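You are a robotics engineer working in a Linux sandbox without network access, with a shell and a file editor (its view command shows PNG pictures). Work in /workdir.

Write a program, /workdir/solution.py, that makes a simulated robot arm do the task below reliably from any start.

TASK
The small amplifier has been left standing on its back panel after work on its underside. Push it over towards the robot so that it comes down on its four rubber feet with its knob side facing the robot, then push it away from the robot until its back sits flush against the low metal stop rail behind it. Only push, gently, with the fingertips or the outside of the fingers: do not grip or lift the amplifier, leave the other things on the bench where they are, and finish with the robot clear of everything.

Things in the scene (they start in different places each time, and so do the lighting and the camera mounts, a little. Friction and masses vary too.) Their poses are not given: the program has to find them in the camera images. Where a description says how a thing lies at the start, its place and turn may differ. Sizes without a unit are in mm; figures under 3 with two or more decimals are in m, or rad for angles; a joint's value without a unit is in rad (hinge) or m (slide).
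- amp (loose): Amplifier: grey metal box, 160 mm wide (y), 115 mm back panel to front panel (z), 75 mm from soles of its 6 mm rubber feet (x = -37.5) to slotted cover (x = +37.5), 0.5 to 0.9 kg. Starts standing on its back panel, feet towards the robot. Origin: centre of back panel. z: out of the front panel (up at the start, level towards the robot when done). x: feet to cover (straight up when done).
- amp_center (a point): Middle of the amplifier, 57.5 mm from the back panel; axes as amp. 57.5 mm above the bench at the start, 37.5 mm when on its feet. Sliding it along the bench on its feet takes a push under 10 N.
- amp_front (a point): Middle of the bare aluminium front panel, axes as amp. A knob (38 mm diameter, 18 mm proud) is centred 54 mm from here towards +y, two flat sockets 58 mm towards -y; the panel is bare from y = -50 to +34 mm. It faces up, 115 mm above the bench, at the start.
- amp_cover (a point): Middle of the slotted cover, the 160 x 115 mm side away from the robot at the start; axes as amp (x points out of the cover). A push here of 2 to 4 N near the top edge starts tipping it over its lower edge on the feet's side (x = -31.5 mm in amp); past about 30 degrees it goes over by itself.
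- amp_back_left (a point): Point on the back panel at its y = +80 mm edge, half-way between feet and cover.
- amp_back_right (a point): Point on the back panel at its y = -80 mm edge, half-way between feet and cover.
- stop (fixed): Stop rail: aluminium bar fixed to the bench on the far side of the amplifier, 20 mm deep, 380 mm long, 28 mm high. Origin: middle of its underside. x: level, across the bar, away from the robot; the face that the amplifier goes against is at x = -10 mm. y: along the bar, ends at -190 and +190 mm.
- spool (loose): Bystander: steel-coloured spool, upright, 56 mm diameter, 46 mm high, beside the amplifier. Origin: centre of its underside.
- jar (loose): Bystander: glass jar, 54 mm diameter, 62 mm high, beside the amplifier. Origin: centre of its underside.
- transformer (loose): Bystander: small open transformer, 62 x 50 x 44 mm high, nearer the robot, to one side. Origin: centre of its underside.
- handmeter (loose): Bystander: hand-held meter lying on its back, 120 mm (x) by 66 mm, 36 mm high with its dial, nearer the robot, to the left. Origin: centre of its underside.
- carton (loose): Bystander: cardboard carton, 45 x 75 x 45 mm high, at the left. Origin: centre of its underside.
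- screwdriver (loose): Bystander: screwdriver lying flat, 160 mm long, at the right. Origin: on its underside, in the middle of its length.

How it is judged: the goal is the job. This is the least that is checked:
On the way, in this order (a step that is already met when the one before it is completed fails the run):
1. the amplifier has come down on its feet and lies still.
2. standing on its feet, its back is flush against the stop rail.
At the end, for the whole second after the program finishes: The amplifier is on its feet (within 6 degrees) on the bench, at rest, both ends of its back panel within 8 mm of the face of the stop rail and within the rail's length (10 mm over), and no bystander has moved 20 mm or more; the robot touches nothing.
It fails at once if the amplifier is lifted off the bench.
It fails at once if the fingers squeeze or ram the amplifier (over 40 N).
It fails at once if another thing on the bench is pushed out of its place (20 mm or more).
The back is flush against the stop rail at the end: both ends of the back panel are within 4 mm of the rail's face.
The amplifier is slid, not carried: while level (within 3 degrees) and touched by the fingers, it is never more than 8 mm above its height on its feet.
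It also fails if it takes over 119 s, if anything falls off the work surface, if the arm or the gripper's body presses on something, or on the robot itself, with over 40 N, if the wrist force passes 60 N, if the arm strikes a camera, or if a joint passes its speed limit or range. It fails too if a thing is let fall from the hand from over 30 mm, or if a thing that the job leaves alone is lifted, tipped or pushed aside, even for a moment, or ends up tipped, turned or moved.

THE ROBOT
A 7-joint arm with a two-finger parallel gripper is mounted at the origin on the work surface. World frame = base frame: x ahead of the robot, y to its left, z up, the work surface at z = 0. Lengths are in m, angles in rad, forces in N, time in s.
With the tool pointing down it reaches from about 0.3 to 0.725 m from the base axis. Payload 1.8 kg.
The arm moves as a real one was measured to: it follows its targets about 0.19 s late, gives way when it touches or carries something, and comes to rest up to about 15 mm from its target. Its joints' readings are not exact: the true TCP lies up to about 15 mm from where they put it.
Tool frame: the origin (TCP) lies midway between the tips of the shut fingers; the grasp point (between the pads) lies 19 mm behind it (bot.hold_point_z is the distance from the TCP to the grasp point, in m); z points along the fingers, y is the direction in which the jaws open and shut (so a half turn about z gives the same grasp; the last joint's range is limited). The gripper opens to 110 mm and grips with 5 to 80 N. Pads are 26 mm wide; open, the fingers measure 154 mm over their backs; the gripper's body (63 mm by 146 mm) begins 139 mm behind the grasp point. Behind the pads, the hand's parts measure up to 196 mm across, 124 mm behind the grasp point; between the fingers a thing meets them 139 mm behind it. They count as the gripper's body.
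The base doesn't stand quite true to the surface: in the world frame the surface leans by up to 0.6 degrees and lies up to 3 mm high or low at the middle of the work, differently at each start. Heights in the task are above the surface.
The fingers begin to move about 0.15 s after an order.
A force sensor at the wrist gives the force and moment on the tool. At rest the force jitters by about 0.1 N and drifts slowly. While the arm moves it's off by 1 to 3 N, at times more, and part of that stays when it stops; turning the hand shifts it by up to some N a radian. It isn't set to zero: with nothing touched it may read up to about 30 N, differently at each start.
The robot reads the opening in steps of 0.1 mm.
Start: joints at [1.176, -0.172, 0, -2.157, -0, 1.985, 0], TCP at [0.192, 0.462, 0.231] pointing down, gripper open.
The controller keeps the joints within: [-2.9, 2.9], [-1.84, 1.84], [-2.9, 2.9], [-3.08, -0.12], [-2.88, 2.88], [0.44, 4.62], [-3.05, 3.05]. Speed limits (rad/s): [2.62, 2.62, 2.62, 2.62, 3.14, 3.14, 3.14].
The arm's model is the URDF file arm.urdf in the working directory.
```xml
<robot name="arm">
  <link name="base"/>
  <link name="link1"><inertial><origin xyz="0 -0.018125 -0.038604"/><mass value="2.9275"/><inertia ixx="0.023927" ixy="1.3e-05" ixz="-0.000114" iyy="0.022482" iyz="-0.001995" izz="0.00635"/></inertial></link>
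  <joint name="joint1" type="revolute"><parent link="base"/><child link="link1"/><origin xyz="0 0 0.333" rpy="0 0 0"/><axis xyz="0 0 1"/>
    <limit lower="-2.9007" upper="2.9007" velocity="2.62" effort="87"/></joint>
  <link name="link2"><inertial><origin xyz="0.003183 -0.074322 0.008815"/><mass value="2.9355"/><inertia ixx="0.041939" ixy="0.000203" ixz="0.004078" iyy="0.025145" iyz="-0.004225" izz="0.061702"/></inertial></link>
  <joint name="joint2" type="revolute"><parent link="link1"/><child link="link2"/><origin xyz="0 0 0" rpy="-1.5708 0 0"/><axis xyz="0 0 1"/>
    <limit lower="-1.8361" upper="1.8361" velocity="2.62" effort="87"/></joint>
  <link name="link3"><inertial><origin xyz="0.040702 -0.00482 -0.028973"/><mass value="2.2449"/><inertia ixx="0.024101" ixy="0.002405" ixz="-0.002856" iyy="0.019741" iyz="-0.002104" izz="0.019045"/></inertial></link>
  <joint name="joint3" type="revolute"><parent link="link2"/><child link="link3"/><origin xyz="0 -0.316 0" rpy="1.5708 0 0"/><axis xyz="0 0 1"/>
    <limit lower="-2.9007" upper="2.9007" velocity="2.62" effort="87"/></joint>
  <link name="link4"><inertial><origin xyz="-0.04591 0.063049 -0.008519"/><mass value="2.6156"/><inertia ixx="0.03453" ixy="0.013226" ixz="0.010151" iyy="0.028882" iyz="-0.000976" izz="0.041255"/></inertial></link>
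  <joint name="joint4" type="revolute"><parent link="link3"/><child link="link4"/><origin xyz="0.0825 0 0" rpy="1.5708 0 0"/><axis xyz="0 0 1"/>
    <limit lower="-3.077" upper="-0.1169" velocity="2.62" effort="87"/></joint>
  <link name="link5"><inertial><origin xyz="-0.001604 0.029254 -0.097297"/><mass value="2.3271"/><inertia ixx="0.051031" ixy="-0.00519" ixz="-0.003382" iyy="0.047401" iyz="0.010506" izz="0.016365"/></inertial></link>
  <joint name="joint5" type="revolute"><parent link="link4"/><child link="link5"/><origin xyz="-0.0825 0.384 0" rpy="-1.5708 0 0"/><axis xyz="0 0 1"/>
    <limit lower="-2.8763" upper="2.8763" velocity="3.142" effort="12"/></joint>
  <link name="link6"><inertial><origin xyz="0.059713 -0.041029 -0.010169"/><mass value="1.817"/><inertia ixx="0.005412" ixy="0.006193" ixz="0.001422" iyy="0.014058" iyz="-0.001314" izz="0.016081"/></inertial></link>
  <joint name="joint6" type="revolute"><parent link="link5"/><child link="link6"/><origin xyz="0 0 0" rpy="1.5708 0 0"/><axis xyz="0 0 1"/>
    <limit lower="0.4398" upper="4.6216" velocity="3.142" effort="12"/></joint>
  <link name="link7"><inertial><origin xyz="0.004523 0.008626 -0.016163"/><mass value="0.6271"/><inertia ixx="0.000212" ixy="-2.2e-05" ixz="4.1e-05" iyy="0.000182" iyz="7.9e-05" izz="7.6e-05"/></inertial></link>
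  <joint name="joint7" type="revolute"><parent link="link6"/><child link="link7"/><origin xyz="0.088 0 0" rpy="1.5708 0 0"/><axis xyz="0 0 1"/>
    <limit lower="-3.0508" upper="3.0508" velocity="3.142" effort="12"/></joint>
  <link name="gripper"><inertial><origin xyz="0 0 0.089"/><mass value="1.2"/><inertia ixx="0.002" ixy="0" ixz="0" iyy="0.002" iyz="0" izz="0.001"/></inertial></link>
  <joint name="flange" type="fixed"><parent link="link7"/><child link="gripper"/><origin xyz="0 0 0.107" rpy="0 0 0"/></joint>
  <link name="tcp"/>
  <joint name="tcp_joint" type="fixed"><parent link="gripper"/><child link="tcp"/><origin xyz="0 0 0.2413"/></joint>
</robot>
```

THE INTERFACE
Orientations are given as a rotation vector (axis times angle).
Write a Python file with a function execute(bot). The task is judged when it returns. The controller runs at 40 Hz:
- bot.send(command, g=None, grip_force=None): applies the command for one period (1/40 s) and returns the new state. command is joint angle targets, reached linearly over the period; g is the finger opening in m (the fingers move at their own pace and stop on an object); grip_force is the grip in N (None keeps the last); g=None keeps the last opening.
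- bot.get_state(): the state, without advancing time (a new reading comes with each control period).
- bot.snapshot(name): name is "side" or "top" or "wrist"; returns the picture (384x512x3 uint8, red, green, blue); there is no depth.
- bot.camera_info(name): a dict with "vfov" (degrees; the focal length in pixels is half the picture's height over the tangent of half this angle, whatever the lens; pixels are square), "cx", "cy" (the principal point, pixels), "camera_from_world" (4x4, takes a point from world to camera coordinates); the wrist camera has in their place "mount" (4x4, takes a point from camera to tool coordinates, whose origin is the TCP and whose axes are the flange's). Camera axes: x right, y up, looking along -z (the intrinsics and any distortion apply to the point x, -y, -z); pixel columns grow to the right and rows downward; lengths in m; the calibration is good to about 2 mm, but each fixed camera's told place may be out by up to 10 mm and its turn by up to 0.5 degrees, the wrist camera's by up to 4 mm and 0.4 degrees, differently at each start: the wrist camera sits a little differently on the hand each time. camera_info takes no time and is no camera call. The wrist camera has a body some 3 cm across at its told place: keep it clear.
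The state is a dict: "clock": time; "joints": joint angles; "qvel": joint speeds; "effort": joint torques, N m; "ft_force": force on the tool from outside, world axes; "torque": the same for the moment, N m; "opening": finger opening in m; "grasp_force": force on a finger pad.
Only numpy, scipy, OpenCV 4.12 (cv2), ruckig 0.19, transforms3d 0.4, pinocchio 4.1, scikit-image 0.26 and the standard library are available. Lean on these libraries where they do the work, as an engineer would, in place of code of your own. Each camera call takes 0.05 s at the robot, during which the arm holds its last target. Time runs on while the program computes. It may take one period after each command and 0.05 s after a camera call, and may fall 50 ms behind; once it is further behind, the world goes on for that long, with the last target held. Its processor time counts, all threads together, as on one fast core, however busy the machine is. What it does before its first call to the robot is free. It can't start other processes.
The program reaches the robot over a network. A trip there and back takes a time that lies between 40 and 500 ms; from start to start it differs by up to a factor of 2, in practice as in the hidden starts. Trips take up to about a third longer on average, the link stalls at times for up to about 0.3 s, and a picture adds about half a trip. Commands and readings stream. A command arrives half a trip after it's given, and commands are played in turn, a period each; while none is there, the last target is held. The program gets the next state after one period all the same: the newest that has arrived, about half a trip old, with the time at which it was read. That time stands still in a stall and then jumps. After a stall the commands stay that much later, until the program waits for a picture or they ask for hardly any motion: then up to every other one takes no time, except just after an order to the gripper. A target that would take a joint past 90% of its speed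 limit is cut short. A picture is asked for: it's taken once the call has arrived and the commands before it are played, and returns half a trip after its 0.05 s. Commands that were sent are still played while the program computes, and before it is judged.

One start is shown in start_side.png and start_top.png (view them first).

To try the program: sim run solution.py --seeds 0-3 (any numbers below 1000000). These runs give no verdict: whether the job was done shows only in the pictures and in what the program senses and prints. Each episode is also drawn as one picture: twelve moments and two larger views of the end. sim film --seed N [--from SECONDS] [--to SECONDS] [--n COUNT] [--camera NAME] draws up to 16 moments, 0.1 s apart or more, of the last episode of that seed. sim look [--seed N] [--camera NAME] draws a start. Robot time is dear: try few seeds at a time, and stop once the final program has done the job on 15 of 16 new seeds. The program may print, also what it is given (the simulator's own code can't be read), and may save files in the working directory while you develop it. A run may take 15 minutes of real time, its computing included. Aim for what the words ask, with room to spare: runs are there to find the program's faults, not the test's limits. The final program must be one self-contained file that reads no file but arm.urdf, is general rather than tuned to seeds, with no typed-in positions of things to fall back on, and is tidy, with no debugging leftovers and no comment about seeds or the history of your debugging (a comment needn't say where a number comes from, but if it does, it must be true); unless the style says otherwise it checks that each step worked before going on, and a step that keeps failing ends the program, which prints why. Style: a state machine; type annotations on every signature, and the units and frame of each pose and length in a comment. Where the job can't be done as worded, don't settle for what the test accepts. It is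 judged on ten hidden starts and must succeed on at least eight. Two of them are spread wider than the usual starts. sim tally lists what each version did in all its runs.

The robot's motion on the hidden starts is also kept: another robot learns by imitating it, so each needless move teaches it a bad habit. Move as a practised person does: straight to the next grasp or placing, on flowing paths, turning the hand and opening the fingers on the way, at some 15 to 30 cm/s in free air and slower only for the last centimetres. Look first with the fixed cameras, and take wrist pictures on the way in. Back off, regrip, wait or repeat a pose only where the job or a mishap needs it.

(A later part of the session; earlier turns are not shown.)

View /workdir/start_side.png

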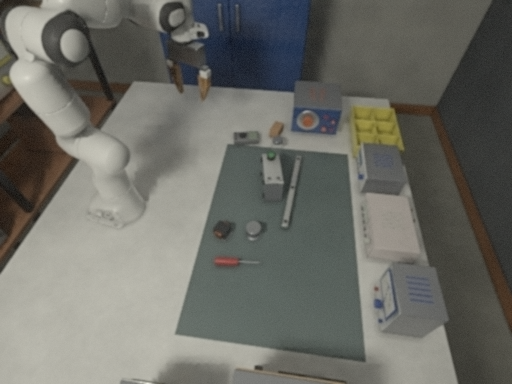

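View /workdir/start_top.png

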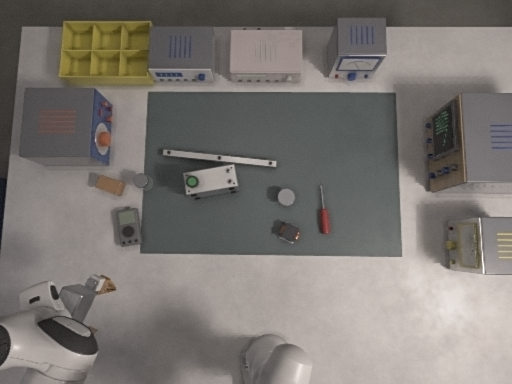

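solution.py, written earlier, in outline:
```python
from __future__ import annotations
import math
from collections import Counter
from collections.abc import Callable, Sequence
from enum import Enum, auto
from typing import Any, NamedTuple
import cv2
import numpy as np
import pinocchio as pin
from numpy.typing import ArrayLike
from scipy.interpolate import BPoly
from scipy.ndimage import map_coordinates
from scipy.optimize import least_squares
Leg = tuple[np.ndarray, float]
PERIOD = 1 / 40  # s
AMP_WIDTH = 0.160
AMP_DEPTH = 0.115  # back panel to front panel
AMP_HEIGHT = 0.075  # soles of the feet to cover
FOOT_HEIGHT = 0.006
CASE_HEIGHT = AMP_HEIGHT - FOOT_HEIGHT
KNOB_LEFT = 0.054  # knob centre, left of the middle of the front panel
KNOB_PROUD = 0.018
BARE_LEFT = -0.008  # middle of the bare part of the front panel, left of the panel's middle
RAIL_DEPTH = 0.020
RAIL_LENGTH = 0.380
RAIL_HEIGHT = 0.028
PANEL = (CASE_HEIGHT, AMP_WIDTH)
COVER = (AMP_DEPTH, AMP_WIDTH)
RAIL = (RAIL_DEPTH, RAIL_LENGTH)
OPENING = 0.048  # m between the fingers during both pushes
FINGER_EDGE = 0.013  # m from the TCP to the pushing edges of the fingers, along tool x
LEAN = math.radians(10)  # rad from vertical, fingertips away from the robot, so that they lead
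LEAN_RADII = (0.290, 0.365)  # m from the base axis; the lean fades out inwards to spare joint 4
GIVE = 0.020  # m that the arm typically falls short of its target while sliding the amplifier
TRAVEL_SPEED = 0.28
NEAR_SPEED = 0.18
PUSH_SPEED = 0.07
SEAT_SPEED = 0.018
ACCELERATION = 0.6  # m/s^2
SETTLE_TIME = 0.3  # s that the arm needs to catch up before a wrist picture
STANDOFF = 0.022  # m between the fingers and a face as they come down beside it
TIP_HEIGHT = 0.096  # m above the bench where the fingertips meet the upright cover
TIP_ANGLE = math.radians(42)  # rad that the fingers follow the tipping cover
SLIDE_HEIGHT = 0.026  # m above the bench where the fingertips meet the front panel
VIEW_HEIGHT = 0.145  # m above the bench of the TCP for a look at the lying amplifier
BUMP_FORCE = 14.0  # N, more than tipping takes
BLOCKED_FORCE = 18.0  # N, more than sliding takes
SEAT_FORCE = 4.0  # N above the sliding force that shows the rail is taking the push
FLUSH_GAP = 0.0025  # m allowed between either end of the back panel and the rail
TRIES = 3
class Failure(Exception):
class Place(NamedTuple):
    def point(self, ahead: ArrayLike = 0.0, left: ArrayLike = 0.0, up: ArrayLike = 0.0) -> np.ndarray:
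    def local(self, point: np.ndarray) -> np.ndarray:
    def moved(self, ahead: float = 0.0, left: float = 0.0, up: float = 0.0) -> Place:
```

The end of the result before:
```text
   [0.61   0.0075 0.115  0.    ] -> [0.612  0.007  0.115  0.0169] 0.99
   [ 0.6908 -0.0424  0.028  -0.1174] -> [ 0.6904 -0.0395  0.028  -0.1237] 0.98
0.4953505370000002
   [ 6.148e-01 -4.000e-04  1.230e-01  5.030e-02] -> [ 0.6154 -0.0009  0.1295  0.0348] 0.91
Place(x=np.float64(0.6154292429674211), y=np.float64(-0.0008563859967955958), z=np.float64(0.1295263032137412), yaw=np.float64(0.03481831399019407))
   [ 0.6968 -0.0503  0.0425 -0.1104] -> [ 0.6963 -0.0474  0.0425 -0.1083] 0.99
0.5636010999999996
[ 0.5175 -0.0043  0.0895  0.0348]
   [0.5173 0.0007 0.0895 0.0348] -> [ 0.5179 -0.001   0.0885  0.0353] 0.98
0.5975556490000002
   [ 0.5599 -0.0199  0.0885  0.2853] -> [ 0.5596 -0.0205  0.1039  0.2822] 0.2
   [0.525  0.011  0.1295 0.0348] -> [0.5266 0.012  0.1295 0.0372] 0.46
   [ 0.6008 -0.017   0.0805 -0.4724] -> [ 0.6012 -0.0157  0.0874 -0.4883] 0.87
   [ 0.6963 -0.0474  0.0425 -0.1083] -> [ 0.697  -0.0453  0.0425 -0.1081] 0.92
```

```bash
cd /workdir; cat solution.py dev/rec.py > dev/trial.py; sim run dev/trial.py --seeds 0-2
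```

```text
seed 0: ran (18.17 s, 0.23 s of it while the program computed)
  peaks (forces smoothed over 0.04 s; joint_speed as a share of its limit): {'wrist_N': 16.82, 'joint_speed': 0.24}
  printed:
    Done: the ends of the back panel are -0.8 and -2.1 mm from the rail
    rec 161263478
seed 1: ran (17.1 s, 0.28 s of it while the program computed)
  peaks (forces smoothed over 0.04 s; joint_speed as a share of its limit): {'wrist_N': 14.39, 'joint_speed': 0.25}
  printed:
    Done: the ends of the back panel are -1.3 and -1.7 mm from the rail
    rec 161247876
seed 2: ran (17.67 s, 0.38 s of it while the program computed)
  peaks (forces smoothed over 0.04 s; joint_speed as a share of its limit): {'wrist_N': 16.57, 'joint_speed': 0.22}
  printed:
    Done: the ends of the back panel are -1.5 and -1.4 mm from the rail
    rec 161260531
seed 0 drawn, picture: /workdir/pics/film_6_0.png
seed 1 drawn, picture: /workdir/pics/film_6_1.png
seed 2 drawn, picture: /workdir/pics/film_6_2.png
3 run
```

View /workdir/pics/film_6_2.png

```bash
cd /workdir; cat > dev/an.py <<'E'
import sys;sys.path.insert(0,'.')
from solution import *
import solution,pickle
np.set_printoptions(precision=1,suppress=True,linewidth=200)
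def load(tag):
    log,pics=pickle.load(open(f'data/r_{tag}.pkl','rb'))
    class B:
        def get_state(s): return log[0][1]
    arm=Arm(B())
    def P(i):
        n,im,inf,a,b,_=pics[i]
        return Picture(im,inf,inf['camera_from_world'] if n!='wrist' else np.linalg.inv(arm.tool(b['joints'])@inf['mount']))
    return log,pics,arm,P
if __name__=='__main__':
  rows=[]
  for tag in sys.argv[2:]:
    log,pics,arm,P=load(tag);step=int(sys.argv[1])
    shares=[]
    o=Picture.refine
    def r(s,*a):
        p,sh=o(s,*a);shares.append(round(sh,2));return p,sh
    Picture.refine=r
    a0=P(0).find_panel(Place(.55,0,.115,0),(.22,.36),.8); r0=P(0).find(RAIL,Place(a0.x+.13,a0.y,.028,0),(.1,.15),.45)
    a=P(1).find_panel(a0,(.045,.045),.1,.024); rl=P(1).find(RAIL,Place(*a.point(*a0.local(r0.point())),r0.yaw+a.yaw-a0.yaw),(.015,.015),.04)
    c0=a.moved(-.098,0,-.04); c=P(2).find(COVER,c0,(.05,.04),.25,.008)
    ce=P(3).find(COVER,rl.moved(-.0675,rl.local(c.point())[1],.047),(.04,.06),.5,.008); re=P(3).find(RAIL,rl._replace(z=ce.z-.047),(.02,.02),.05)
    Picture.refine=o
    T=np.array([arm.tool(s['joints']) for q,s in log]);M=T[:,:3,3];F=np.array([s['ft_force'] for q,s in log]);C=np.array([arm.tool(q)[:3,3] for q,s in log])
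    i1,i2,i3=[p[5] for p in pics[1:4]]
    A=np.array([a.local(m) for m in M]);Bc=np.array([c.local(m) for m in M])
    k=i1+np.argmax((A[i1:,2]<0)&(A[i1:,0]>0)); k2=k+np.argmax(A[k:,0]<.0475)
    j=i2+np.argmax(Bc[i2:,2]<-.01); j2=i2+np.argmax((Bc[i2:,0]>-.0705)&(Bc[i2:,2]<-.01))
    f1=np.linalg.norm(F[i1:i2]-pics[1][4]['ft_force'],axis=1).max()
    print(tag,f'amp {a0.x:.3f} {a0.y:.3f} {math.degrees(a0.yaw):.0f} skew {math.degrees(c.yaw-rl.yaw):.0f} d',a0.local(a.point())*1e3,'land',c0.local(c.point())*1e3,f'{math.degrees(c.yaw-c0.yaw):.1f}',shares)
    print(f'    tip: gap {A[k,0]*1e3-47.5:.0f} h {A[k2,2]*1e3+115:.0f} F {f1:.1f} | slide: gap {-Bc[j,0]*1e3-70.5:.0f} lat {Bc[j2,1]*1e3:.0f} h {Bc[j2,2]*1e3+75:.0f} hmin {Bc[i2:,2].min()*1e3+75:.0f} togo {-max(rl.local(m)[0] for m in M[i2:])*1e3-138:.1f} end',re.local(ce.point(.0575))*1e3+(10,0,-47),f'{math.degrees(ce.yaw-re.yaw):.1f} q4 {min(q[3] for q,s in log):.2f}')
    if step:
      for i in range(i1,len(log),step):
        fr=a if i<i2 else rl; f0=pics[1 if i<i2 else 2][4]['ft_force']
        print(i,f"{log[i][1]['clock']:.2f}",fr.local(C[i])*1e3,fr.local(M[i])*1e3,fr.local(fr.point()+F[i]-f0),f'{math.degrees(math.atan2(T[i,1,0],T[i,0,0])-fr.yaw):.1f}')
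    rows.append(np.hstack([p[1][...,::-1] for p in pics[1:4]]))
  im=np.vstack(rows)
  if len(rows)>4:
    if len(rows)%2: rows.append(rows[0]*0)
    im=cv2.resize(np.vstack([np.hstack(rows[i:i+2]) for i in range(0,len(rows),2)]),None,fx=.6,fy=.6,interpolation=cv2.INTER_AREA)
  cv2.imwrite('pics/s.png',im)
E
python dev/an.py 8 161260531; python dev/an.py 0 161263478 161247876 161260531
```

View /workdir/pics/s.png

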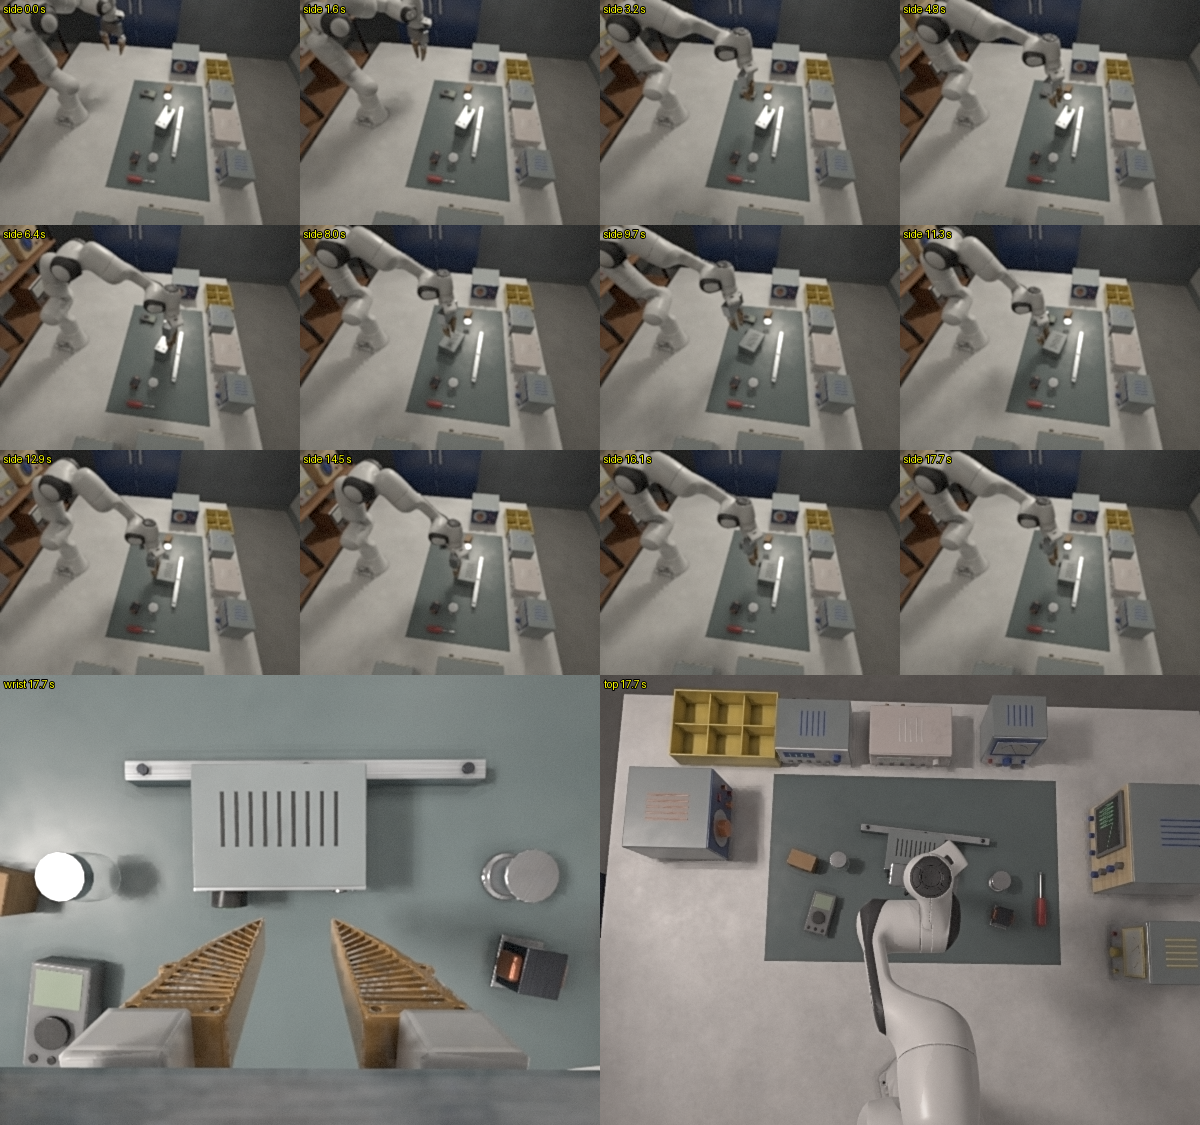

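```text
161260531 amp 0.617 0.001 -21 skew -15 d [ 3.2 -7.4 10.2] land [-0.7  3.4 -2. ] 0.3 [0.99, 0.98, 0.96, 1.0, 0.99, 0.67, 0.75]
    tip: gap 16 h 91 F 4.1 | slide: gap 28 lat -10 h 25 hmin 21 togo 0.0 end [-2.1 27.7  0. ] -0.0 q4 -2.74
126 4.19 [-58.2   7.4  64.8] [-67.6   5.8  61.1] [-0.1 -0.   0.2] 0.3
134 4.39 [-53.4   7.1  65.2] [-67.6   5.8  61.1] [ 0.  -0.   0.2] 0.3
142 4.59 [-31.    5.6  66.7] [-67.6   5.8  61.1] [-0.  -0.   0.2] 0.3
150 4.79 [ 4.5  3.4 66.5] [-66.2   6.2  62.1] [-0.1  0.4 -0.3] 0.3
158 4.98 [39.4  1.6 58.8] [-53.5   6.2  65.5] [-1.  -0.1 -1.3] -0.3
166 5.18 [66.6  0.4 36.6] [-20.7   3.6  68.6] [-0.3 -0.4 -0.5] -0.7
174 5.39 [75.1  0.   2.7] [19.4 -0.1 63.2] [-0.6  0.6 -0. ] -0.7
182 5.59 [ 63.9  -0.  -18.4] [48.6 -3.4 45. ] [-0.2  0.5  0.6] -0.7
190 5.79 [ 49.8  -0.  -18.7] [62.1 -4.7 13.4] [ 0.7  0.4 -0.2] -0.7
198 5.99 [ 37.6  -0.  -12.7] [ 63.2  -2.9 -18.5] [ 0.5  0.2 -1.6] -0.5
206 6.19 [25.1 -0.  -6.4] [ 55.2  -1.8 -29. ] [ 0.1 -0.  -0.6] -0.2
214 6.39 [11.9 -0.  -1.6] [ 47.   -0.8 -24.4] [ 1.6  0.1 -2. ] 0.1
222 6.59 [-1.7 -0.   1.5] [ 37.3  -0.6 -15.4] [ 1.7 -0.2 -1.2] 0.3
230 6.79 [-15.6  -0.    3. ] [24.1 -0.4 -8.9] [ 1.9  0.2 -0.6] 0.3
238 6.99 [-29.6  -0.    2.9] [ 9.7 -0.3 -4.1] [ 1.3 -0.6  0.5] 0.3
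246 7.19 [-49.3  -0.2   2.1] [-5.6 -0.  -1.2] [ 0.5 -0.1  1. ] 0.2
254 7.39 [-83.6  -1.4   5.3] [-22.1   0.1  -1.6] [-0.2  0.1 -0.3] 0.2
262 7.59 [-119.    -3.3   11.8] [-39.1  -0.   -4.3] [ 1.1 -0.   0.4] 0.2
270 7.79 [-153.9   -5.5   20.1] [-66.4   0.   -4.8] [ 0.   0.2 -0.8] 0.2
278 7.98 [-182.3   -7.4   27.7] [-99.5   0.4   1.3] [-0.3  0.1  0.3] 0.3
286 8.18 [-190.3   -8.    30. ] [-132.4    0.6   10.8] [ 0.2 -0.4  0.4] 0.3
294 8.38 [-190.5   -8.    30. ] [-164.6   -0.9   19.5] [-0.3  0.2  0. ] 0.3
302 9.16 [-279.2   63.8  117. ] [-276.4   65.5  113.7] [ 0.2 -0.2 -0. ] -15.1
310 9.36 [-279.2   64.   113. ] [-276.4   65.6  113.7] [ 0.2 -0.2  0. ] -15.1
318 9.56 [-279.3   64.9   89.7] [-276.4   65.6  113.7] [ 0.1 -0.2  0.1] -15.1
326 9.76 [-279.6   66.1   54.1] [-277.5   65.1  112.6] [-0.  -0.1  0.5] -15.1
334 9.96 [-278.4   66.4   18.1] [-282.7   63.2  101.2] [-0.3 -0.8  1.4] -15.1
342 10.16 [-262.1   62.3   -3.8] [-284.7   64.    70.7] [-0.4  0.2  0.7] -15.0
350 10.36 [-239.2   55.7   -4. ] [-285.9   66.4   33.9] [-0.3 -0.7  0.3] -14.8
358 10.56 [-226.5   48.9   -4. ] [-281.2   66.3    2.8] [-1.1  0.2 -1.2] -14.7
366 10.76 [-214.6   42.4   -4. ] [-262.    59.9   -5.6] [-0.1  0.3 -0.5] -15.5
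374 10.96 [-202.5   36.4   -4. ] [-249.    55.    -5.6] [-7.3  1.9  4.4] -13.9
382 11.16 [-190.2   30.8   -4. ] [-240.9   49.6   -5.5] [-6.9  2.4  3.2] -11.9
390 11.36 [-177.7   25.6   -4. ] [-229.2   43.1   -5.5] [-7.4  1.4  3.1] -9.8
398 11.56 [-165.    20.9   -4. ] [-216.9   37.1   -5.4] [-7.2  1.5  3.6] -7.7
406 11.75 [-152.2   16.7   -4. ] [-205.3   31.8   -5.3] [-6.8  1.6  4. ] -5.7
414 11.95 [-138.5   15.5   -4. ] [-193.2   26.6   -5.3] [-6.9  1.1  4.4] -3.6
422 12.16 [-128.5   15.5   -4. ] [-180.3   21.5   -5.2] [-7.1  1.2  3.3] -1.5
430 12.36 [-124.8   15.5   -4. ] [-167.4   18.    -5.2] [-7.1  0.6  3.8] -0.3
438 12.56 [-121.2   15.5   -4. ] [-155.3   16.9   -5.2] [-7.3 -0.2  4.6] -0.0
446 12.76 [-117.6   15.5   -4. ] [-149.4   16.7   -5.1] [-7.7 -0.4  4.9] 0.0
454 12.95 [-114.    15.5   -4. ] [-146.6   16.6   -5. ] [-7.7 -0.5  4.6] 0.0
462 13.16 [-110.4   15.5   -4. ] [-143.2   16.6   -5. ] [-7.7 -0.4  4.4] 0.0
470 13.36 [-106.8   15.5   -4. ] [-139.6   16.6   -5. ] [-7.6 -0.3  4.2] 0.1
478 13.55 [-103.2   15.5   -4. ] [-138.4   16.4   -4.9] [-9.3 -0.1  4.5] 0.1
486 13.75 [-99.6  15.5  -4. ] [-138.3   16.3   -4.9] [-10.9   0.    6.5] 0.1
494 13.96 [-97.4  15.5  -4. ] [-138.2   16.2   -4.9] [-11.9   0.3   6.8] 0.1
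502 14.15 [-104.7   15.6   -4. ] [-138.1   16.1   -4.8] [-13.2   0.1   7.7] 0.1
510 14.36 [-133.4   16.    -4. ] [-138.    16.1   -4.7] [-14.    0.    8.3] 0.1
518 14.56 [-160.    16.2   11.1] [-138.3   16.1   -4.9] [-12.3   0.2   8.8] 0.1
526 14.76 [-163.7   16.2   46.7] [-139.4   16.3   -6.6] [-1.  -0.1  1.8] 0.2
534 14.96 [-162.6   16.2   82.6] [-150.6   16.    -7.9] [-1.  -0.6 -1.6] 0.2
542 15.16 [-160.7   16.2  109. ] [-154.2   15.2   20.9] [-0.3  0.4 -0.6] 0.1
550 15.36 [-160.2   16.2  115. ] [-156.5   13.6   62.8] [-0.5  0.6  1. ] 0.0
558 15.56 [-160.2   16.2  115. ] [-157.6   12.2   97.8] [-0.3 -0.3  1.3] -0.1
161263478 amp 0.612 0.007 1 skew 8 d [ 3.5 -7.9 15.2] land [-1.1  2.8 -2.7] 0.2 [0.99, 0.98, 0.93, 0.98, 0.98, 0.71, 0.67]
    tip: gap 16 h 91 F 2.5 | slide: gap 28 lat -11 h 26 hmin 21 togo 0.4 end [-3.3 43.1  0. ] 0.9 q4 -2.82
161247876 amp 0.608 -0.036 3 skew -3 d [ 17.1 -21.2  10.7] land [-1.3  2.  -2.8] 0.1 [1.0, 0.98, 0.91, 0.98, 0.98, 0.76, 0.74]
    tip: gap 15 h 90 F 2.5 | slide: gap 29 lat -10 h 25 hmin 21 togo 0.6 end [ 1.5 -6.8  0. ] 0.1 q4 -2.76
161260531 amp 0.617 0.001 -21 skew -15 d [ 3.2 -7.4 10.2] land [-0.7  3.4 -2. ] 0.3 [0.99, 0.98, 0.96, 1.0, 0.99, 0.67, 0.75]
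    tip: gap 16 h 91 F 4.1 | slide: gap 28 lat -10 h 25 hmin 21 togo 0.0 end [-2.1 27.7  0. ] -0.0 q4 -2.74
```

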